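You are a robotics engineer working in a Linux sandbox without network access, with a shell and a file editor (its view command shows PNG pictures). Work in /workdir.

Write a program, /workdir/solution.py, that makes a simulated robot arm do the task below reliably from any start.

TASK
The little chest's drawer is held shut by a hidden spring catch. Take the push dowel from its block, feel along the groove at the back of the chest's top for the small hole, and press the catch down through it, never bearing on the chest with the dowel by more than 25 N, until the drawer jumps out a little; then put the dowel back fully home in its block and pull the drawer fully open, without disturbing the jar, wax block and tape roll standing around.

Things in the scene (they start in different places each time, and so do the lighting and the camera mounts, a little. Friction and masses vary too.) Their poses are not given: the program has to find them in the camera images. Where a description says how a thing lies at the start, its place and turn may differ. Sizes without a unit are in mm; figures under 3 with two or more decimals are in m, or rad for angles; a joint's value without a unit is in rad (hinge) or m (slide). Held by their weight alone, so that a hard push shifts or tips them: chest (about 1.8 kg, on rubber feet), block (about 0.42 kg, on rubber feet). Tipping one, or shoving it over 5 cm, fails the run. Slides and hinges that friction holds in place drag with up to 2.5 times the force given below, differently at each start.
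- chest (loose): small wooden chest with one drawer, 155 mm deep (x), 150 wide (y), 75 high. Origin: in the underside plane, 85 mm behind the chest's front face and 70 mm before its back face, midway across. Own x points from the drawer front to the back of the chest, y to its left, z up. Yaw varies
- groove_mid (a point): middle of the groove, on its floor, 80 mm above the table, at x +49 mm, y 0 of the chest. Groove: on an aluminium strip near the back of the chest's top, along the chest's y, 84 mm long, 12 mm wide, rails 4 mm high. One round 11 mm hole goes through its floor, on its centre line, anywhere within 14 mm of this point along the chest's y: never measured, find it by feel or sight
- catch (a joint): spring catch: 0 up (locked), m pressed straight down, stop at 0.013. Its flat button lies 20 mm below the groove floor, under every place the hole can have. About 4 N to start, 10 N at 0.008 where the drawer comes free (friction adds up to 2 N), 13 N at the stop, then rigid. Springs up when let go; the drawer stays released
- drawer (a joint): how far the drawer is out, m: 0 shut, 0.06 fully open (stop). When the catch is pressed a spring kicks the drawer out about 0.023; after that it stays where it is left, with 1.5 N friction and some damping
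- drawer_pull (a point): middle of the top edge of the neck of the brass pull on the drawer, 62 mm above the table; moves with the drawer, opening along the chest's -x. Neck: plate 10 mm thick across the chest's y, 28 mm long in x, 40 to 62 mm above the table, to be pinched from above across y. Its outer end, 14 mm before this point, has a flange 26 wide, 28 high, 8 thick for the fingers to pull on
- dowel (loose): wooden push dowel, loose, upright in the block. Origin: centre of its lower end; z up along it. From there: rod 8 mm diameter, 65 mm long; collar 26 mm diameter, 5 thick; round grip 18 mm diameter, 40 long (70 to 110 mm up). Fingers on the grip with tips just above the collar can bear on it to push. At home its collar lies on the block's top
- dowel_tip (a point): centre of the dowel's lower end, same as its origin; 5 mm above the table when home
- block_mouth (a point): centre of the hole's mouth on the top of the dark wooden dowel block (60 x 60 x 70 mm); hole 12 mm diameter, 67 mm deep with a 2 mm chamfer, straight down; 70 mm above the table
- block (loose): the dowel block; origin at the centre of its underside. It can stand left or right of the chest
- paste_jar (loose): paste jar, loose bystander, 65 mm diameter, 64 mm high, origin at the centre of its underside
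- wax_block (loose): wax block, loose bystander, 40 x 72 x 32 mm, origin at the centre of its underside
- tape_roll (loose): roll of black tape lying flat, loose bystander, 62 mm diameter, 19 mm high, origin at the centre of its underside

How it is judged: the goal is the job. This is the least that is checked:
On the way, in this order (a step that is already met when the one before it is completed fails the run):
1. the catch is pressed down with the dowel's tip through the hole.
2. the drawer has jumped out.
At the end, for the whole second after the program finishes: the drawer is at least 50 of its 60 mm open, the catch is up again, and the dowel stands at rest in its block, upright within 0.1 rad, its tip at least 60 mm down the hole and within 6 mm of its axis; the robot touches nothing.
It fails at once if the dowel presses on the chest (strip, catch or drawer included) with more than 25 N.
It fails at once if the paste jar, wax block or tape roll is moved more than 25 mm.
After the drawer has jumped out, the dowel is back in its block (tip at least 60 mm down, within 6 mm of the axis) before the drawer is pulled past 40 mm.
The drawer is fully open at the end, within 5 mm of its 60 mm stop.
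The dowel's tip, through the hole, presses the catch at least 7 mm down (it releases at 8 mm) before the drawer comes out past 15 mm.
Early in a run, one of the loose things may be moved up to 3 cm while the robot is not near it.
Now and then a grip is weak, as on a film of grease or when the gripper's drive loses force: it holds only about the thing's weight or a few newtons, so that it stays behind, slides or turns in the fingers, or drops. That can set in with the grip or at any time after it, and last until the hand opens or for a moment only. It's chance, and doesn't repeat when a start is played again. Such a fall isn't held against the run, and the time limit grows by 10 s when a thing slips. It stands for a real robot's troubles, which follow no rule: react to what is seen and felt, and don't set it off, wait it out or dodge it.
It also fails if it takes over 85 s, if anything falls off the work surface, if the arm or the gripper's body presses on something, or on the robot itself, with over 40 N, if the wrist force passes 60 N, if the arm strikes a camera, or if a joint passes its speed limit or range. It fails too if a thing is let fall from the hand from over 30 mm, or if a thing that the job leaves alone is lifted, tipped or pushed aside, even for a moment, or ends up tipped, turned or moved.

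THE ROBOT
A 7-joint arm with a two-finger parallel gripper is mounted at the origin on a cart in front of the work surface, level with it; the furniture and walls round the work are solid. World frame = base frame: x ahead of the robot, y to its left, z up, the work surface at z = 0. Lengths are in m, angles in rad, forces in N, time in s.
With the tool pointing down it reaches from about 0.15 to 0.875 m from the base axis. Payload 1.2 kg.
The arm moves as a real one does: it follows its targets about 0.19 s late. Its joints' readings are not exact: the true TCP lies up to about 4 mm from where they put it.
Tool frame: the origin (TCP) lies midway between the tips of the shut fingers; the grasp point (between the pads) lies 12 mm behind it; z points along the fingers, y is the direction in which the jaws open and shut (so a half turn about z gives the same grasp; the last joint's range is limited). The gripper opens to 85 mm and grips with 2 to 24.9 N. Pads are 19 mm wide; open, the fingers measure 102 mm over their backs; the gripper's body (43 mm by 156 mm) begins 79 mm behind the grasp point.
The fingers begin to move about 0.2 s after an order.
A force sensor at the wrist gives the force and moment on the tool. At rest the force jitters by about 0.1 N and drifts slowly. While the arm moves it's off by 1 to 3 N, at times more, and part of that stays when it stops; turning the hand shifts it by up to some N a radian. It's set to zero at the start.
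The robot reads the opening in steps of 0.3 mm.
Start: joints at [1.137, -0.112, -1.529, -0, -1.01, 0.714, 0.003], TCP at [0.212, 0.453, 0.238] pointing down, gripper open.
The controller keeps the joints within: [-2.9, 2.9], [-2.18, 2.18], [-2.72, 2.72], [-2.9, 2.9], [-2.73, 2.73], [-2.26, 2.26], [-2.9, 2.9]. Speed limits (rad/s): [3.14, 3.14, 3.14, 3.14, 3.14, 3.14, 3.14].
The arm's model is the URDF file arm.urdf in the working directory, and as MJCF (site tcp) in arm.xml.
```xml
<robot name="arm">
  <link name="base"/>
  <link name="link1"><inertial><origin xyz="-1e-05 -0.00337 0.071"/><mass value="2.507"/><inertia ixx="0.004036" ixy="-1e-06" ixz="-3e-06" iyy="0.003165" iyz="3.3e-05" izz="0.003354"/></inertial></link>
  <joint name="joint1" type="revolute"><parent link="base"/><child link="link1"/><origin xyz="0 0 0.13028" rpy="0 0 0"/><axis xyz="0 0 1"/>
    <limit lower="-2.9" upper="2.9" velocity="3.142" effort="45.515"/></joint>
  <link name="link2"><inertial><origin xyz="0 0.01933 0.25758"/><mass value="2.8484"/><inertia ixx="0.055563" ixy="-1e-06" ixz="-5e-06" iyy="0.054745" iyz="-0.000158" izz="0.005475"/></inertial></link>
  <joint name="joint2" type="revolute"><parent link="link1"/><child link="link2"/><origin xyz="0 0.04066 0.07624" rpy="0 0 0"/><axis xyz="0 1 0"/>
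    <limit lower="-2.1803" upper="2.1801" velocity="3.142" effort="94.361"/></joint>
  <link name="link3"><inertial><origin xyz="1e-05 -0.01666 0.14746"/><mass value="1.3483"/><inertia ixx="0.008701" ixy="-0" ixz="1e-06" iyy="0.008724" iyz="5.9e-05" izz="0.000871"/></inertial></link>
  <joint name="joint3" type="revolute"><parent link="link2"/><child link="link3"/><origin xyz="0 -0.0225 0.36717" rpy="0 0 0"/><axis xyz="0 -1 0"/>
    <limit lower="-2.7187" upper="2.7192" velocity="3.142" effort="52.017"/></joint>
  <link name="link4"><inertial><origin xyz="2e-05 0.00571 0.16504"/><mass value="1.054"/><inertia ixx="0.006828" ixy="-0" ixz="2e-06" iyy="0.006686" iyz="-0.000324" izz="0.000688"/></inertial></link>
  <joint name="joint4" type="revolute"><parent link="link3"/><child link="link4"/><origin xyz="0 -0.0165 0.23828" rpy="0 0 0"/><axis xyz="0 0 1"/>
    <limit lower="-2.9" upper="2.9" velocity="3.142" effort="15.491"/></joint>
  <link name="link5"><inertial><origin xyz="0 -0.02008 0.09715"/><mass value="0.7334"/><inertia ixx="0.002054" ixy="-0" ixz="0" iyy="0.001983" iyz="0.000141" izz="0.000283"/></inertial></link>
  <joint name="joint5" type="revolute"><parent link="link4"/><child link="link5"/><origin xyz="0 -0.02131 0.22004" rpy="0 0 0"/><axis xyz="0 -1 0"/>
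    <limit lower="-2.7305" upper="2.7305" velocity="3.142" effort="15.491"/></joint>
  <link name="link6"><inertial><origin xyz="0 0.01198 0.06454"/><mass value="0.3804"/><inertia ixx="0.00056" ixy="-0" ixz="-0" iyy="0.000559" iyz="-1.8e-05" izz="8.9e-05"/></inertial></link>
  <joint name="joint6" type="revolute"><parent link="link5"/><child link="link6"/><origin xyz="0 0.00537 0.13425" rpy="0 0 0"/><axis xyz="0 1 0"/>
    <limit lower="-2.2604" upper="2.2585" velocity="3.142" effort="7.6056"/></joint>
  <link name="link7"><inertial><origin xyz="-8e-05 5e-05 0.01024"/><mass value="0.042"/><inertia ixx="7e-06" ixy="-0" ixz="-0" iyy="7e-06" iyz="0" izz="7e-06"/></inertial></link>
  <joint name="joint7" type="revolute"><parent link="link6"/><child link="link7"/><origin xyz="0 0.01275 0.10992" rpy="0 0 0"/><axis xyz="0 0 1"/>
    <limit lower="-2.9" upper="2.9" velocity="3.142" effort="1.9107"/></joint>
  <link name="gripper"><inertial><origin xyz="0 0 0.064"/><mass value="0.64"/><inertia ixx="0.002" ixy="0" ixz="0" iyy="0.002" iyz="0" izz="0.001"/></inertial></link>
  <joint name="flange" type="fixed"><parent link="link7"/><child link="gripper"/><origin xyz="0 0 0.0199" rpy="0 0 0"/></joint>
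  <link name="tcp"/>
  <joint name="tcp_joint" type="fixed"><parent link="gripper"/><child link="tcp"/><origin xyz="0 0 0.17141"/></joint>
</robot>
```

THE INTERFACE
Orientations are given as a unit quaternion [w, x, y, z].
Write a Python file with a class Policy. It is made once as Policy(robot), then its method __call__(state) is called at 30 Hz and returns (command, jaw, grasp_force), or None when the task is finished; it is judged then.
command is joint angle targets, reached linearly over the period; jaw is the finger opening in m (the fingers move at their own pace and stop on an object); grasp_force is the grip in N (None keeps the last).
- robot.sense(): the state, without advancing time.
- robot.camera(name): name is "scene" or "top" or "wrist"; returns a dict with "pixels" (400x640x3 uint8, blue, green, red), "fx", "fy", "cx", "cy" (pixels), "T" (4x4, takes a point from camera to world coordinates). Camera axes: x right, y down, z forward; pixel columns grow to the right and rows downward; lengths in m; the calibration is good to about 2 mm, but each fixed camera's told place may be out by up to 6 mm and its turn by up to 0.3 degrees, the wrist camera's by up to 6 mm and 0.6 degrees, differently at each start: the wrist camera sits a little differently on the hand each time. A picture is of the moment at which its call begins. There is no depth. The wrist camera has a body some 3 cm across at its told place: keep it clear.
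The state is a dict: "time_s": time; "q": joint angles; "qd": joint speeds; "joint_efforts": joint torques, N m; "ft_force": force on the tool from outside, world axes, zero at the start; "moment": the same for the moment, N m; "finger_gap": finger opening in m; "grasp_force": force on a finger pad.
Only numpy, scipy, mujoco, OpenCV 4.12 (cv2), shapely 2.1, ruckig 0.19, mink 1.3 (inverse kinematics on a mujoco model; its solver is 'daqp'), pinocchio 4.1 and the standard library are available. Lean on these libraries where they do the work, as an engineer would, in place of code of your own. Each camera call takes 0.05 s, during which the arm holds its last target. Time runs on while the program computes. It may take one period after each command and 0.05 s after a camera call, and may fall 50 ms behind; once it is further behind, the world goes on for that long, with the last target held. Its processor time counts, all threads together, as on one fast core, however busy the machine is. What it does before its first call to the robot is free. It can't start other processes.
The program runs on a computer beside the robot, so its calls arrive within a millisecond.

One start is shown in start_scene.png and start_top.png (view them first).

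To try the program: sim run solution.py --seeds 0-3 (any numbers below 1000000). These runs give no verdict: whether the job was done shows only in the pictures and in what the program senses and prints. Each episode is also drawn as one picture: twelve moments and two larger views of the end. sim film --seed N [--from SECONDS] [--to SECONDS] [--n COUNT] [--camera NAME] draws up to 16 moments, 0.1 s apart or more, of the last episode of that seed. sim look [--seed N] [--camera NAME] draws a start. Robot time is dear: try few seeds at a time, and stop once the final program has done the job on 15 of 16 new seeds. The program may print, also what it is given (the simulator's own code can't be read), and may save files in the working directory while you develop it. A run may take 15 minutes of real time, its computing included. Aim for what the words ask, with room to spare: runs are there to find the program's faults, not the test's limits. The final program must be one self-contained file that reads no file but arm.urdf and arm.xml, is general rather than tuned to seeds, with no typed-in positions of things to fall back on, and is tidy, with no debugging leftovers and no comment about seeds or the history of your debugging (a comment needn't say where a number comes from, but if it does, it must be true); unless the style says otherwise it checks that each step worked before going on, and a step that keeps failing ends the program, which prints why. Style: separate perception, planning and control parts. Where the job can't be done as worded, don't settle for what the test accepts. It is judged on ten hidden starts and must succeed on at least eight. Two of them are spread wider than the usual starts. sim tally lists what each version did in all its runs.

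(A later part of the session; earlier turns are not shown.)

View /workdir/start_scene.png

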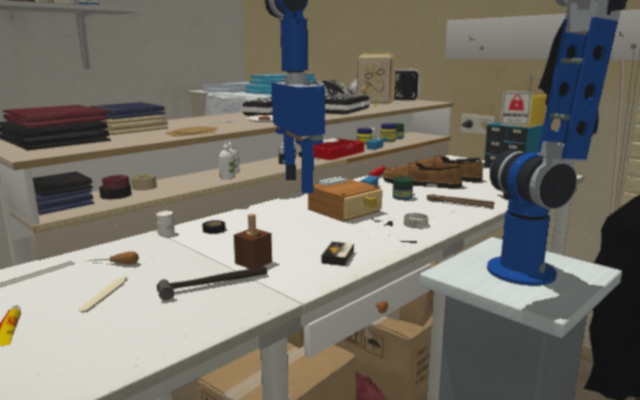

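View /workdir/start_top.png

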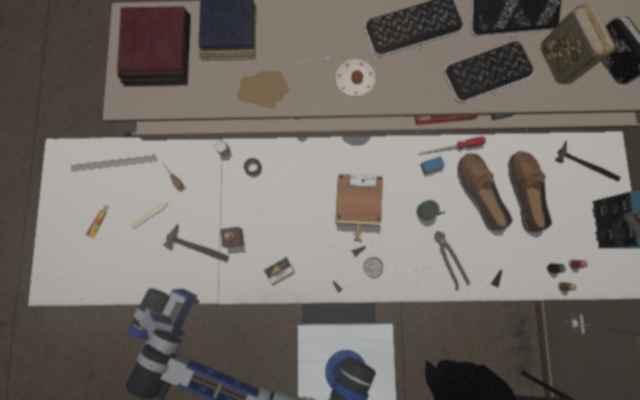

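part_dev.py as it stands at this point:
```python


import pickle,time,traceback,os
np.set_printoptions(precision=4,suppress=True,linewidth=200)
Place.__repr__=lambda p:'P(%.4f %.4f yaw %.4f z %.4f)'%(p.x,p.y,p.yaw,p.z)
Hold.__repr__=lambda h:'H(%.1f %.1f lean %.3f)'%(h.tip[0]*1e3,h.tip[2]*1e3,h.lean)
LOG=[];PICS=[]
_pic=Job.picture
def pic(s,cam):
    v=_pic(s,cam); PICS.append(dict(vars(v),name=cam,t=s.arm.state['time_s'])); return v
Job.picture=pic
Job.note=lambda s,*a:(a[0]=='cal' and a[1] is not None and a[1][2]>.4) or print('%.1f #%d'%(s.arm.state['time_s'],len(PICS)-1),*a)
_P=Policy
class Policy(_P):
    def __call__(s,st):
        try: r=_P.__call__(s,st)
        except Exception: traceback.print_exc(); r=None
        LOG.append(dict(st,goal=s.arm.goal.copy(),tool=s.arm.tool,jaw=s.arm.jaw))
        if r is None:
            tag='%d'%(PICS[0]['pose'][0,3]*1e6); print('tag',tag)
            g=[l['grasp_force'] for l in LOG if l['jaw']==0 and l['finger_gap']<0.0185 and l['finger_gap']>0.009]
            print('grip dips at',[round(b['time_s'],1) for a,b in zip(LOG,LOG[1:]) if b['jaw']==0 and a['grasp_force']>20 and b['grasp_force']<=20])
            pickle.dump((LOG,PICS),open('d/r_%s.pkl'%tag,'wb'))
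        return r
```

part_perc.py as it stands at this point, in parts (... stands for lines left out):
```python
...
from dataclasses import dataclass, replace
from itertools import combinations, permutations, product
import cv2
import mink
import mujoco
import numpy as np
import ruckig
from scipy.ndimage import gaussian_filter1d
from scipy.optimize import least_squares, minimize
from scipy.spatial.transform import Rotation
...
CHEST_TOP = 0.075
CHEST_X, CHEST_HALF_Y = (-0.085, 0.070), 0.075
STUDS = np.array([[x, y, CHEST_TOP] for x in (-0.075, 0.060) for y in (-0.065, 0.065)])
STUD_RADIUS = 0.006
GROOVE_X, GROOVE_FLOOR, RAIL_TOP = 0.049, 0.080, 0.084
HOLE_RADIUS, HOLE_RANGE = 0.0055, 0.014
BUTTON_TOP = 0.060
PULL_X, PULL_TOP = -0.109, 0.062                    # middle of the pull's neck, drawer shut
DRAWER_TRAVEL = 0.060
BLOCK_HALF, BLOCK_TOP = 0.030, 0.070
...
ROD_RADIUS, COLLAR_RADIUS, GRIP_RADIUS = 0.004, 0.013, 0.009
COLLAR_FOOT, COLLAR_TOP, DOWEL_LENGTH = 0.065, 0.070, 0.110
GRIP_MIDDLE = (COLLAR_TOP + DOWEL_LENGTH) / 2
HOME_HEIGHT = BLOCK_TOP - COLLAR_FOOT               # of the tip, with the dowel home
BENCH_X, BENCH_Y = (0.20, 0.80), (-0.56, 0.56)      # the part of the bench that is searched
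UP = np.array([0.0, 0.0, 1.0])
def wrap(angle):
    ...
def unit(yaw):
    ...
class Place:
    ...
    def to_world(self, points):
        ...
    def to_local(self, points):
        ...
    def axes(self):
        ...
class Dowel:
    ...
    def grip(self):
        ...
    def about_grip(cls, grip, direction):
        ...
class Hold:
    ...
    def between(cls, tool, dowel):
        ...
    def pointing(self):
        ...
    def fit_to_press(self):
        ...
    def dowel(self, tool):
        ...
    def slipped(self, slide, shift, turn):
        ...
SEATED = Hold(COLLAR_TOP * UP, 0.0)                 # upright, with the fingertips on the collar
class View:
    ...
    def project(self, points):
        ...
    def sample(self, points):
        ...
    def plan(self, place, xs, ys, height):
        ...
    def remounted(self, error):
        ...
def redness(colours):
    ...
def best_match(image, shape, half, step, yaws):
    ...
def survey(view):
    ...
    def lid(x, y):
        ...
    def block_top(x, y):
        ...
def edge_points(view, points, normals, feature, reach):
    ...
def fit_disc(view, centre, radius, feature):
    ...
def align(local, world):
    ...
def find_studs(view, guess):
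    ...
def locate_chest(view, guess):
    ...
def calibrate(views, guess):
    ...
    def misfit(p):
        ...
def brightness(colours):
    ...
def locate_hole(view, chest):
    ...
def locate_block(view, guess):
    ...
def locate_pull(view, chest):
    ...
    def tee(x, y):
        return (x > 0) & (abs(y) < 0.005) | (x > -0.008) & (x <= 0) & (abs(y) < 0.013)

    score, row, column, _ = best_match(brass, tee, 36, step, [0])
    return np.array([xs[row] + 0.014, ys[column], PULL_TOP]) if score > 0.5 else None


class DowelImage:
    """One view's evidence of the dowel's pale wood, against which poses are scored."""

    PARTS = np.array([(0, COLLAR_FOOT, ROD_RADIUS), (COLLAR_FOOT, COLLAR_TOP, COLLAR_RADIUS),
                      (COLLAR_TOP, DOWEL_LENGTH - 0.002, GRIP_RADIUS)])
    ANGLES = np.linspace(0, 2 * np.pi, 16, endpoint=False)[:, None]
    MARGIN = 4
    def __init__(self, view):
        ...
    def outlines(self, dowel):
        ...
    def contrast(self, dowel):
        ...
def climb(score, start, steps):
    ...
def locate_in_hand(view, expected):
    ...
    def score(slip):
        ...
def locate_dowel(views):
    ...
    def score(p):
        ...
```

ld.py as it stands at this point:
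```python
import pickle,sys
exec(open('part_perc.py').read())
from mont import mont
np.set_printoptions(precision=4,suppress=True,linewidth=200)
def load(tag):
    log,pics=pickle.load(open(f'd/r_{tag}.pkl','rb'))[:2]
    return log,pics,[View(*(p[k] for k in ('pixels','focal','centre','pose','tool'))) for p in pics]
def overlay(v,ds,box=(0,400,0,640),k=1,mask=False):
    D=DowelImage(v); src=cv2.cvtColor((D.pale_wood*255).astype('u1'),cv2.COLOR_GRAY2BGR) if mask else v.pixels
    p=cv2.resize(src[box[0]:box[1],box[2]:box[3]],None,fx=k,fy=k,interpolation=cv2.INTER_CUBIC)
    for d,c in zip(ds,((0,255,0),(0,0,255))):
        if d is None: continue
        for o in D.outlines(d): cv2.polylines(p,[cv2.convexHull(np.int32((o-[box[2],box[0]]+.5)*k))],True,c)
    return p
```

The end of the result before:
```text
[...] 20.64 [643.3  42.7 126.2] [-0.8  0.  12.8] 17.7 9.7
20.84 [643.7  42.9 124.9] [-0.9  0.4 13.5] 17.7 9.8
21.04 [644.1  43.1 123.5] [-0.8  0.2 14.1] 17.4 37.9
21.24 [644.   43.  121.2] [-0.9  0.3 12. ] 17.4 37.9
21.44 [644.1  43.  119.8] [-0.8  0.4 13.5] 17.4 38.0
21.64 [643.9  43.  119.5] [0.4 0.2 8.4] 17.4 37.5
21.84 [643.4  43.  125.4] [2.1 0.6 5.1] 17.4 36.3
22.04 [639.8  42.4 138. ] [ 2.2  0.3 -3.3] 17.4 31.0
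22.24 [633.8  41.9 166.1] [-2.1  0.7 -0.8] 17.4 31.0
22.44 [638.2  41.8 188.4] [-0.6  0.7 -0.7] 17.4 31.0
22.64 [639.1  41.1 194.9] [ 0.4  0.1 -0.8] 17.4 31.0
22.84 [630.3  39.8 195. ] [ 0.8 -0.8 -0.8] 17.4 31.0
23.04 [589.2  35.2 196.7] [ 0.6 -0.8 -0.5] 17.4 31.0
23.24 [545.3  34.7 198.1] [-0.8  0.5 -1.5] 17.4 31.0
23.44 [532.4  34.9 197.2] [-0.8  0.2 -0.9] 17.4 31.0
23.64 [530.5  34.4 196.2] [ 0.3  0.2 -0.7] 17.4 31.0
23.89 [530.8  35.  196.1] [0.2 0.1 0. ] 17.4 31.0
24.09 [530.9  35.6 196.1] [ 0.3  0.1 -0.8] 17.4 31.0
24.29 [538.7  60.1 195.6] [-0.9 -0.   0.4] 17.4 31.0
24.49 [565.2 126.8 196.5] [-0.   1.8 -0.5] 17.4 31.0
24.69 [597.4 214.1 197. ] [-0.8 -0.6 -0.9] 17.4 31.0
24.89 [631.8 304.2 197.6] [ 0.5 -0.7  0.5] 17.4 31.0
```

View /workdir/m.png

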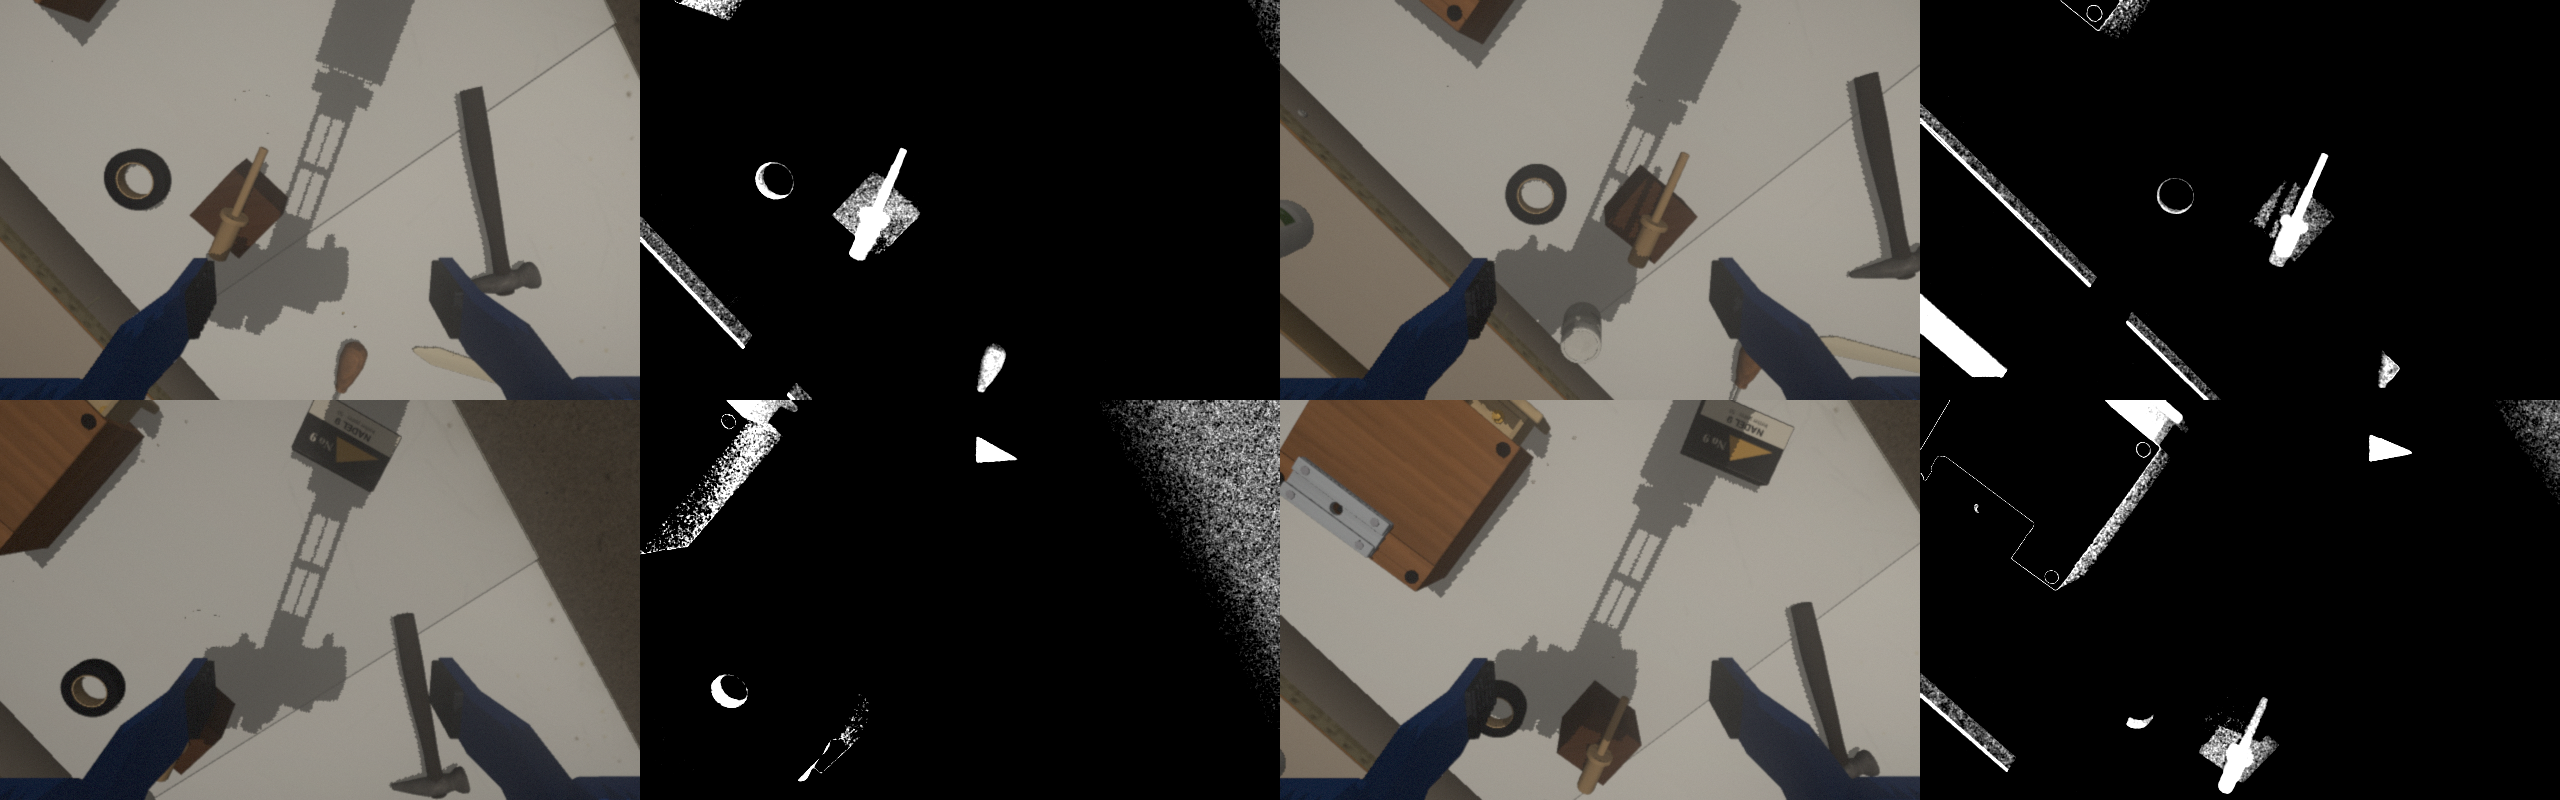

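```bash
cd /workdir; sed -i "s/        if r is None:/        if r is None or (st['time_s']>84.5 and len(LOG)%60==0) or 84.5<st['time_s']<84.54:/" part_dev.py
cat part_perc.py part_ctrl.py part_job.py part_dev.py - > probe4.py <<'E'
def run(s):
    a=s.arm
    yield from s.find_things(); yield from s.calibrate_camera(); yield from s.take_from_block(); s.picture('wrist')
    hole=s.hole(); h=s.work_heading(hole)
    yield from s.look_from(*s.hand_for(hole+.018*unit(bearing(hole))+.045*UP,h))
Job.run=run
E
sim run probe4.py --seeds 15 | tail -5; cat > col.py <<'E'
from ld import *
import glob,os
for f in sorted(glob.glob('d/r_*.pkl')):
    log,pics,V=load(f[4:-4])
    W=[v for v,p in zip(V,pics) if p['name']!='top' and p['name']!='scene']
    print(f, 'black',[int(np.percentile(cv2.GaussianBlur(v.pixels,(0,0),1.5)[...,2],0.5)) for v in W], np.percentile(cv2.GaussianBlur(W[1].pixels,(0,0),1.5),0.5,axis=(0,1)))
E
python3 col.py
```

```text
    11.6 #5 seated True [ 0.     -0.     -0.0002] [ 0.1298 -0.267   2.7393]
    tag 310818
    grip dips at []
seed 15 drawn, picture: /workdir/pics/film_26_15.png
1 run
d/r_307055.pkl black [17, 20, 18, 21, 17, 21, 23, 19, 22, 18, 16, 16, 15, 16, 19, 17, 19, 17, 19, 17] [19. 25. 20.]
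d/r_307310.pkl black [16, 17, 16, 17, 16, 19, 18, 15, 15, 16] [18. 22. 17.]
d/r_308228.pkl black [17, 18, 18, 19, 15, 19, 18, 15, 15, 16, 17] [34. 29. 18.]
d/r_310818.pkl black [24, 29, 24, 29, 18, 26, 24] [39. 35. 29.]
d/r_311899.pkl black [16, 17, 16, 18, 15, 17, 17, 15, 15, 15, 16] [27. 25. 17.]
d/r_316972.pkl black [14, 15, 15, 15, 15, 15, 16, 15, 15, 14, 14, 19, 14] [27. 23. 15.]
d/r_319921.pkl black [17, 19, 17, 19, 18, 18, 18, 18, 19, 19, 18, 16, 14] [19. 25. 19.]
d/r_330700.pkl black [19, 20, 19, 22, 19, 20, 17, 17, 16] [25. 26. 20.]
d/r_330924.pkl black [17, 18, 18, 20, 19, 19, 20, 18, 19, 18, 16, 24, 17] [26. 24. 18.]
d/r_331068.pkl black [24, 26, 23, 24, 22, 21, 17, 21, 26, 26, 22, 25, 22, 24] [31. 37. 26.]
d/r_332223.pkl black [18, 23, 21, 23, 19, 23, 20, 20, 22] [32. 31. 23.]
```

```bash
cd /workdir; cat > col.py <<'E'
from ld import *
out=[]
for tag,idx in ((310818,(5,6,7)),(307055,(5,8)),(331068,(7,12)),(308228,(8,))):
    log,pics,V=load(tag)
    for i in idx:
        v=V[i]; box=(150,400,260,388) if i!=5 else (0,250,260,388)
        l=np.log(cv2.GaussianBlur(v.pixels.astype('f'),(0,0),1)+1)[box[0]:box[1],box[2]:box[3]]
        f=lambda x:cv2.resize(cv2.applyColorMap(np.clip(x/0.6*255,0,255).astype('u1'),cv2.COLORMAP_TURBO),None,fx=2,fy=2)
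        out.append([overlay(v,[SEATED.dowel(v.tool)],box,2),f(l[...,2]-l[...,1]),f(l[...,1]-l[...,0]),overlay(v,[],box,2,True)])
mont([o[k] for k in range(4) for o in out],8)
E
python3 col.py
```

View /workdir/m.png

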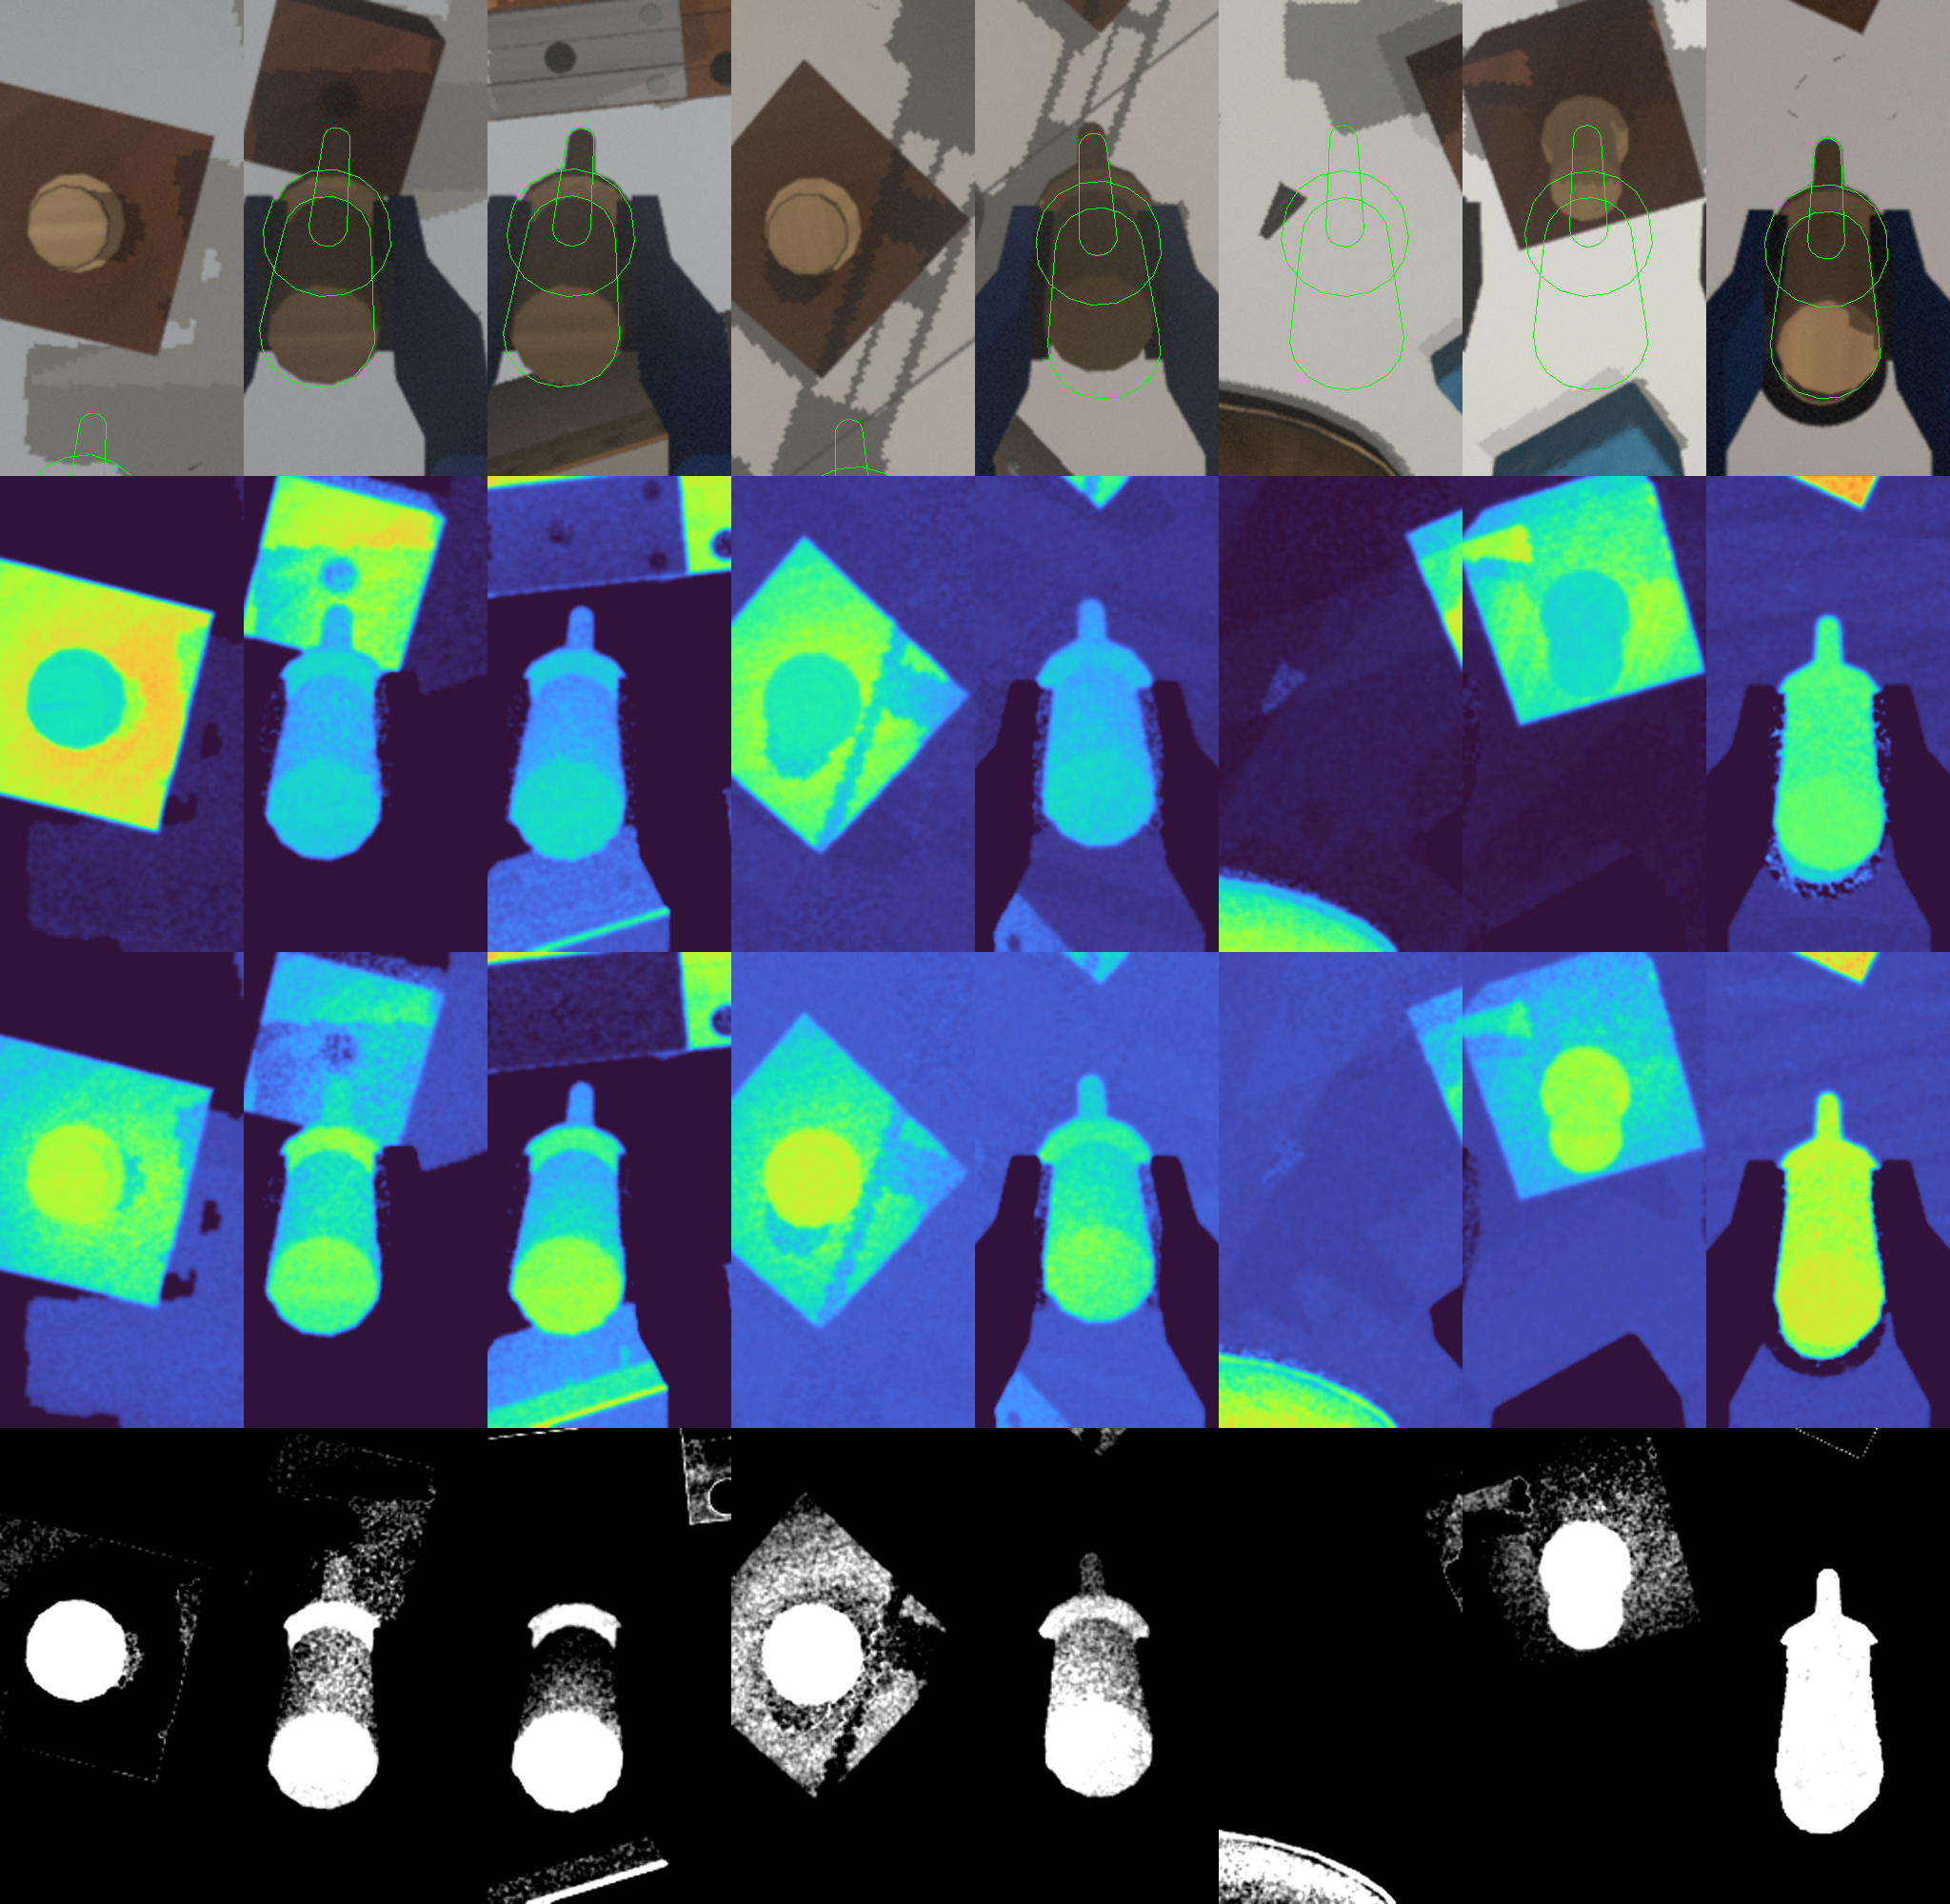

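```bash
cd /workdir; cat > col.py <<'E'
from ld import *
out=[]
for tag,idx in ((310818,(6,7)),(307055,(8,10)),(331068,(12,)),(308228,(6,9)),(307310,(-4,-1)),(332223,(-1,)),(330924,(8,9)),(330700,(-1,)),(319921,(11,))):
    log,pics,V=load(tag)
    for i in idx:
        v=V[i]; box=(150,400,260,388) if i!=-1 else (0,250,260,388)
        c=cv2.GaussianBlur(v.pixels.astype('f'),(0,0),1)
        s=c[::4,::4].reshape(-1,3); w=np.median(s[s[:,0]>np.percentile(s[:,0],70)],0); print(tag,w)
        c=(c*w.mean()/w)[box[0]:box[1],box[2]:box[3]]
        B,G,R=cv2.split(c); sat=(R-B)/np.maximum(R+B-60,35); hue=(R-G)/np.maximum(R-B,1)
        p=np.clip(np.minimum.reduce([(sat-.14)/.08,(hue-.22)/.08,(.56-hue)/.06]),0,1)
        f=lambda x:cv2.applyColorMap(np.clip(x*255,0,255).astype('u1'),cv2.COLORMAP_TURBO)
        out.append([c.astype('u1'),f(sat),f((hue-.2)/.6*(sat>.14)),cv2.cvtColor((p*255).astype('u1'),8)])
mont([o[k] for k in range(4) for o in out],len(out))
E
python3 col.py
```

View /workdir/m.png

```text
310818 [158.6642 157.3591 155.5234]
310818 [170.1558 168.7344 166.8481]
307055 [153.1277 162.9373 167.9771]
307055 [152.2772 162.067  166.9595]
331068 [201.8395 211.7492 212.902 ]
308228 [196.7862 206.0388 212.3346]
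308228 [155.055  162.4001 167.5514]
307310 [203.1519 197.1646 190.7367]
307310 [205.2865 199.4465 192.9608]
332223 [213.708  222.3093 224.0749]
330924 [163.8616 170.989  171.4673]
330924 [171.983  179.3012 179.8045]
330700 [158.7154 173.247  181.4049]
319921 [163.6214 179.0845 184.9788]
```

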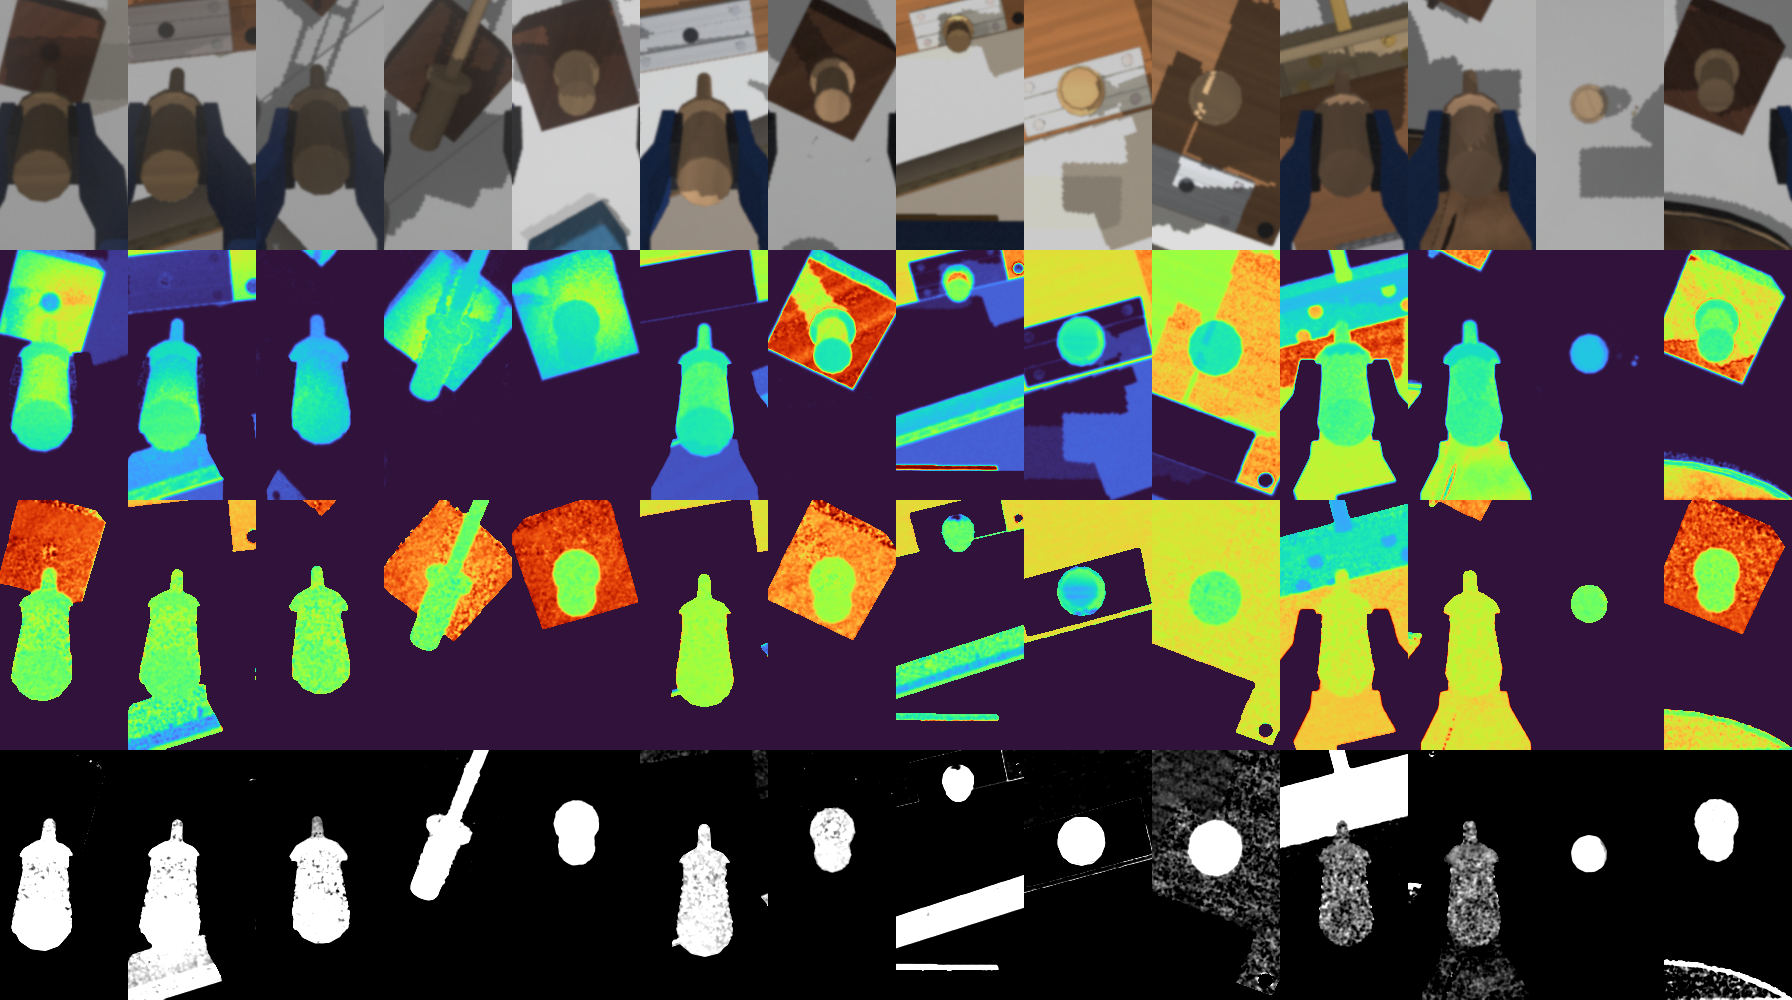

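```bash
cd /workdir; python3 - <<'E'
s=open('part_perc.py').read()
s=s[:s.index("class DowelImage")]
s+='''def dowel_outlines(view, dowel):
    """Pixels on the rims of the rod, the collar and the grip."""
    parts = np.array([(0, COLLAR_FOOT, ROD_RADIUS), (COLLAR_FOOT, COLLAR_TOP, COLLAR_RADIUS),
                      (COLLAR_TOP, DOWEL_LENGTH - 0.002, GRIP_RADIUS)])
    angles = np.linspace(0, 2 * np.pi, 16, endpoint=False)[:, None]
    first = np.cross(dowel.axis, np.eye(3)[np.argmin(abs(dowel.axis))])
    first /= np.linalg.norm(first)
    circle = np.cos(angles) * first + np.sin(angles) * np.cross(dowel.axis, first)
    rims = dowel.tip + parts[:, :2, None, None] * dowel.axis + parts[:, 2, None, None, None] * circle
    return view.project(rims.reshape(3, -1, 3))


def silhouette(view, dowel, margin):
    """The dowel as `view` would show it: (a window of the picture, its coverage from 0 to 1)."""
    outlines = dowel_outlines(view, dowel)
    size = np.array(view.pixels.shape[1::-1])
    low = np.clip(outlines.min(axis=(0, 1)).astype(int) - margin, 0, size - 1)
    high = np.clip(outlines.max(axis=(0, 1)).astype(int) + margin + 1, low + 1, size)
    fine = np.zeros(3 * (high - low)[::-1], np.uint8)
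    for outline in outlines:
        cv2.fillConvexPoly(fine, cv2.convexHull(np.int32((outline - low) * 3 + 1.5)), 255)
    return np.s_[low[1]:high[1], low[0]:high[0]], cv2.resize(fine, high - low, interpolation=cv2.INTER_AREA) / 255


def contrast(view, wood, dowel):
    """From -1 to 1: how much more `wood` there is inside the dowel's silhouette than just round it."""
    window, inside = silhouette(view, dowel, 5)
    around = cv2.dilate(inside, cv2.getStructuringElement(cv2.MORPH_ELLIPSE, (9, 9))) - inside
    return np.vdot(wood[window], inside / (inside.sum() + 20) - around / (around.sum() + 20))


def climb(score, start, steps):
    """A local maximum of `score` near `start`: (parameters, score)."""
    simplex = np.vstack([np.zeros(len(steps)), np.eye(len(steps))])
    fit = minimize(lambda p: -score(start + p * steps), simplex[0], method="Nelder-Mead",
                   options={"initial_simplex": simplex, "xatol": 0.05, "fatol": 0.002, "maxfev": 50 * len(steps)})
    return start + fit.x * steps, -fit.fun


class DowelFinder:
    """Finds the dowel by its colour, which it learns from a view of the dowel seated in the fingers."""

    def __init__(self, view):
        colours = view.pixels[::4, ::4].reshape(-1, 3)
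        bench = np.median(colours[colours[:, 0] >= np.percentile(colours[:, 0], 80)], axis=0)
        self.balance = np.float32(bench.mean() / bench)
        grip = SEATED.dowel(view.tool)
        heights = np.linspace(GRIP_MIDDLE, DOWEL_LENGTH - 0.004, 20)[:, None, None]
        across = np.linspace(-0.005, 0.005, 15)[:, None] * view.tool[:3, 1]
        smooth = replace(view, pixels=self.balanced(view))
        self.warmth = np.percentile(self.tones(smooth.sample(grip.tip + heights * grip.axis + across))[1], 70)

    def balanced(self, view):
        return cv2.GaussianBlur(view.pixels.astype(np.float32), (0, 0), 1.0) * self.balance

    @staticmethod
    def tones(colours):
        """Saturation and warmth of hue, both chosen to be little affected by glare."""
        blue, green, red = np.moveaxis(colours, -1, 0)
        return ((red - blue) / np.maximum(red + blue - 60, 35),
                (red - green) / np.maximum(red - blue, 1) + 0.4 * redness(colours))

    def wood(self, view):
        """From 0 to 1 for each pixel: how like the dowel it is."""
        saturation, warmth = self.tones(self.balanced(view))
        warmer = warmth - self.warmth
        return np.clip(np.minimum.reduce([(saturation - 0.12) / 0.07, (0.09 - warmer) / 0.05, (warmer + 0.2) / 0.06]),
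                       0, 1)

    def in_hand(self, view, expected):
        """How the dowel lies in the fingers now: `expected`, unless the picture shows that it has slipped."""
        evidence = 2 * self.wood(view) - 1
        blue, _, red = cv2.split(self.balanced(view))
        evidence[blue > 1.3 * red + 4] = 0              # the blue hand may hide part of it

        def score(slip):
            hold = expected.slipped(*slip)
            window, inside = silhouette(view, hold.dowel(view.tool), 1)
            buried = max(0, COLLAR_TOP - hold.tip @ hold.pointing)
            doubt = np.array([buried / 0.02, slip[1] / 0.012, slip[2] / 1.5])
            return np.vdot(evidence[window], inside) / 5000 - doubt @ doubt

        start = max(product(np.arange(-0.018, 0.037, 0.006), [0], np.arange(-0.32, 0.33, 0.08)), key=score)
        slip, best = climb(score, np.array(start), np.array([0.003, 0.001, 0.04]))
        hold = expected.slipped(*slip)
        DEBUG and print('   slip',slip*1000,hold,'%.3f %.3f'%(best,score(np.zeros(3))))
        moved = abs(hold.tip - expected.tip) > [0.0015, 1, 0.003]
        return hold if moved.any() and best > max(0.2, score(np.zeros(3)) + 0.02) else expected

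    def stands_at(self, view, tip):
        """Whether the dowel stands upright there, to within the play of its hole."""
        wood = self.wood(view)
        shifts = product((-0.002, 0, 0.002), (-0.002, 0, 0.002), [0])
        best = max(contrast(view, wood, Dowel(tip + shift, UP)) for shift in shifts)
        DEBUG and print('   stands',best)
        return best > 0.62

    def anywhere(self, views):
        """The pose of the dowel wherever it stands or lies, from two views some way apart, or None."""
        woods = [self.wood(view) for view in views]
        thickness = [cv2.distanceTransform(np.uint8(wood > 0.5), cv2.DIST_L2, 3) for wood in woods]

        def score(p):
            dowel = Dowel.about_grip(p[:3], p[3:])
            sunk = max(0, -dowel.tip[2] - 0.003)
            return np.mean([contrast(view, wood, dowel) for view, wood in zip(views, woods)]) - sunk / 0.03

        directions = [UP] + [unit(yaw) + rise * UP for yaw in np.arange(0, 2 * np.pi, np.pi / 9) for rise in (0, 1.5)]
        heights = np.arange(0.008, 0.18, 0.004)
        first, second = views
        starts = []
        for _ in range(8):
            _, radius, _, pixel = cv2.minMaxLoc(np.where(thickness[0] < 25, thickness[0], 0))
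            if radius < 4:
                break
            cv2.circle(thickness[0], pixel, int(2.5 * radius), 0, -1)
            ray = first.pose[:3, :3] @ [*(pixel - first.centre) / first.focal, 1]
            points = first.pose[:3, 3] + ray * ((heights - first.pose[2, 3]) / ray[2])[:, None]
            seen = cv2.remap(thickness[1], np.float32(second.project(points)[None]), None, cv2.INTER_LINEAR)
            if seen.max() >= 4:
                thickest = points[np.argmin(abs(seen - min(seen.max(), radius)))]
                starts.append(max((np.r_[thickest + along * direction, direction]
                                   for direction in directions for along in (0, 0.018)), key=score))
        steps = np.array([0.004, 0.004, 0.006, 0.15, 0.15, 0.15])
        fits = [climb(score, start, steps) for start in sorted(starts, key=score)[-3:]]
        if not fits:
            return None
        pose, best = climb(score, max(fits, key=lambda fit: fit[1])[0], steps / 2)
        DEBUG and print('   dowel',np.array([f[1] for f in fits]),best)
        return Dowel.about_grip(pose[:3], pose[3:]) if best > 0.62 else None
'''
open('part_perc.py','w').write(s)
s=open('ld.py').read()
s=s[:s.index('def overlay')]+'''Hold.__repr__=lambda h:'H(%.1f %.1f lean %.3f)'%(h.tip[0]*1e3,h.tip[2]*1e3,h.lean)
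def overlay(v,ds,box=(0,400,0,640),k=1,F=None):
    src=cv2.cvtColor((F.wood(v)*255).astype('u1'),cv2.COLOR_GRAY2BGR) if F else v.pixels
    p=cv2.resize(src[box[0]:box[1],box[2]:box[3]],None,fx=k,fy=k,interpolation=cv2.INTER_CUBIC)
    for d,c in zip(ds,((0,255,0),(0,0,255))):
        if d is None: continue
        for o in dowel_outlines(v,d): cv2.polylines(p,[cv2.convexHull(np.int32((o-[box[2],box[0]]+.5)*k))],True,c)
    return p
'''
open('ld.py','w').write(s)
E
cat > col.py <<'E'
from ld import *
import time
out=[]
for tag,ref,idx in ((310818,6,(6,7)),(307055,6,(6,8,9)),(331068,9,(9,11)),(308228,6,(6,8)),(311899,6,(6,8)),(330924,6,(7,9)),(316972,6,(7,9)),(319921,6,(6,8,10))):
    log,pics,V=load(tag); F=DowelFinder(V[ref]); print(tag,F.warmth)
    for i in idx:
        v=V[i]; t=time.process_time(); h=F.in_hand(v,SEATED); print(h,'%.3f'%(time.process_time()-t))
        out.append(overlay(v,[SEATED.dowel(v.tool),h.dowel(v.tool)],(150,400,270,378),2,F))
mont(out,9)
for tag,ref in ((330700,6),(332223,6),(307310,7)):
    log,pics,V=load(tag); t=time.process_time(); print(DowelFinder(V[ref]).anywhere([V[-4],V[-1]]),time.process_time()-t,V[-4].tool[:3,3])
log,pics,V=load(307055); F=DowelFinder(V[6])
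for i in (11,13,15): print(F.anywhere(V[i:i+2]))
F.stands_at(V[10],np.array([.6246,.3603,.0055]))
log,pics,V=load(331068); F=DowelFinder(V[9]); print(F.anywhere(V[6:8])); F.stands_at(V[12],np.array([.5505,-.2102,.0059]))
log,pics,V=load(319921); F=DowelFinder(V[6]); F.stands_at(V[11],np.array([.5325,-.3234,.005]))
E
python3 col.py
```

View /workdir/m.png

```text
310818 0.5571778
   slip [ 1.3603  0.1963 14.6622] H(1.5 71.4 lean 0.015) 0.958 0.926
H(1.5 71.4 lean 0.015) 0.133
   slip [ -3.1536   2.4829 -69.9884] H(-3.8 66.6 lean -0.070) 0.994 0.937
H(-3.8 66.6 lean -0.070) 0.176
307055 0.5434516
   slip [ 2.8715  0.4649 46.6254] H(4.7 72.8 lean 0.047) 0.884 0.810
H(4.7 72.8 lean 0.047) 0.143
   slip [ 9.135   0.1904 -2.201 ] H(-0.0 79.1 lean -0.002) 0.930 0.681
H(-0.0 79.1 lean -0.002) 0.157
   slip [  6.4874  -0.0664 -99.4429] H(-9.0 76.0 lean -0.099) 1.069 0.863
H(-9.0 76.0 lean -0.099) 0.156
331068 0.5591041
   slip [ 0.945  -0.0818 13.0013] H(1.1 70.9 lean 0.013) 0.998 0.980
H(0.0 70.0 lean 0.000) 0.156
   slip [ 1.8599  0.3914 11.0058] H(1.4 71.9 lean 0.011) 0.975 0.943
H(0.0 70.0 lean 0.000) 0.158
308228 0.6051852
   slip [ 1.3975  0.1793 12.1753] H(1.3 71.4 lean 0.012) 0.930 0.907
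H(0.0 70.0 lean 0.000) 0.162
   slip [-0.6306  0.4356 -4.0626] H(0.1 69.4 lean -0.004) 0.961 0.950
H(0.0 70.0 lean 0.000) 0.147
311899 0.5704835
   slip [2.0226 0.4892 9.7458] H(1.4 72.0 lean 0.010) 0.996 0.980
H(0.0 70.0 lean 0.000) 0.144
   slip [ 0.9826 -0.1043 19.9343] H(1.7 71.0 lean 0.020) 0.987 0.953
H(1.7 71.0 lean 0.020) 0.141
330924 0.62218636
   slip [1.1379 0.1994 8.0128] H(0.9 71.1 lean 0.008) 0.963 0.951
H(0.0 70.0 lean 0.000) 0.142
   slip [  -4.2824    1.3515 -175.94  ] H(-14.4 64.3 lean -0.176) 0.980 0.938
H(-14.4 64.3 lean -0.176) 0.144
316972 0.55288625
   slip [ 1.1967 -0.2036 14.9049] H(1.1 71.2 lean 0.015) 0.944 0.917
H(0.0 70.0 lean 0.000) 0.142
   slip [ 1.8337 -0.1767 15.9934] H(1.3 71.8 lean 0.016) 0.926 0.878
H(0.0 70.0 lean 0.000) 0.130
319921 0.57267725
   slip [ 8.5264  0.8642 30.0089] H(3.6 78.5 lean 0.030) 0.809 0.630
H(3.6 78.5 lean 0.030) 0.144
   slip [ 5.1166  0.9691 61.5496] H(6.5 74.9 lean 0.062) 0.830 0.707
H(6.5 74.9 lean 0.062) 0.142
   slip [19.4256 -0.5544  8.1753] H(0.2 89.4 lean 0.008) 0.817 0.305
H(0.2 89.4 lean 0.008) 0.141
   dowel [0.4847 0.4405 0.5095] 0.511392046779025
None 1.5937350270000001 [ 0.5673 -0.1295  0.2995]
   dowel [0.7991] 0.9184102617971626
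Dowel(tip=array([0.6729, 0.0195, 0.0772]), axis=array([-0.0046, -0.0056,  1.    ])) 0.6852634870000003 [0.6722 0.0193 0.2998]
   dowel [0.3614 0.3471 0.8694] 0.8701199597818727
Dowel(tip=array([ 0.6569, -0.0006,  0.0594]), axis=array([-0.0225, -0.0022,  0.9997])) 1.315434751999999 [ 0.6547 -0.0009  0.2996]
   dowel [0.5759 0.5431 0.4978] 0.8739865078179849
Dowel(tip=array([0.5664, 0.3279, 0.0862]), axis=array([ 0.8697,  0.4823, -0.1045]))
   dowel [0.3793 0.423 ] 0.42439777063893014
None
   dowel [0.134  0.2961 0.6219] 0.6226751676927923
Dowel(tip=array([ 0.4575,  0.0193, -0.0009]), axis=array([-0.2752,  0.0841,  0.9577]))
   stands 0.41499995850285554
   dowel [0.4224 0.4339 0.8498] 0.8498683552581137
Dowel(tip=array([ 0.5531, -0.2129,  0.0029]), axis=array([-0.0168,  0.0181,  0.9997]))
   stands 0.8752837680318242
   stands 0.8293842420397132
```

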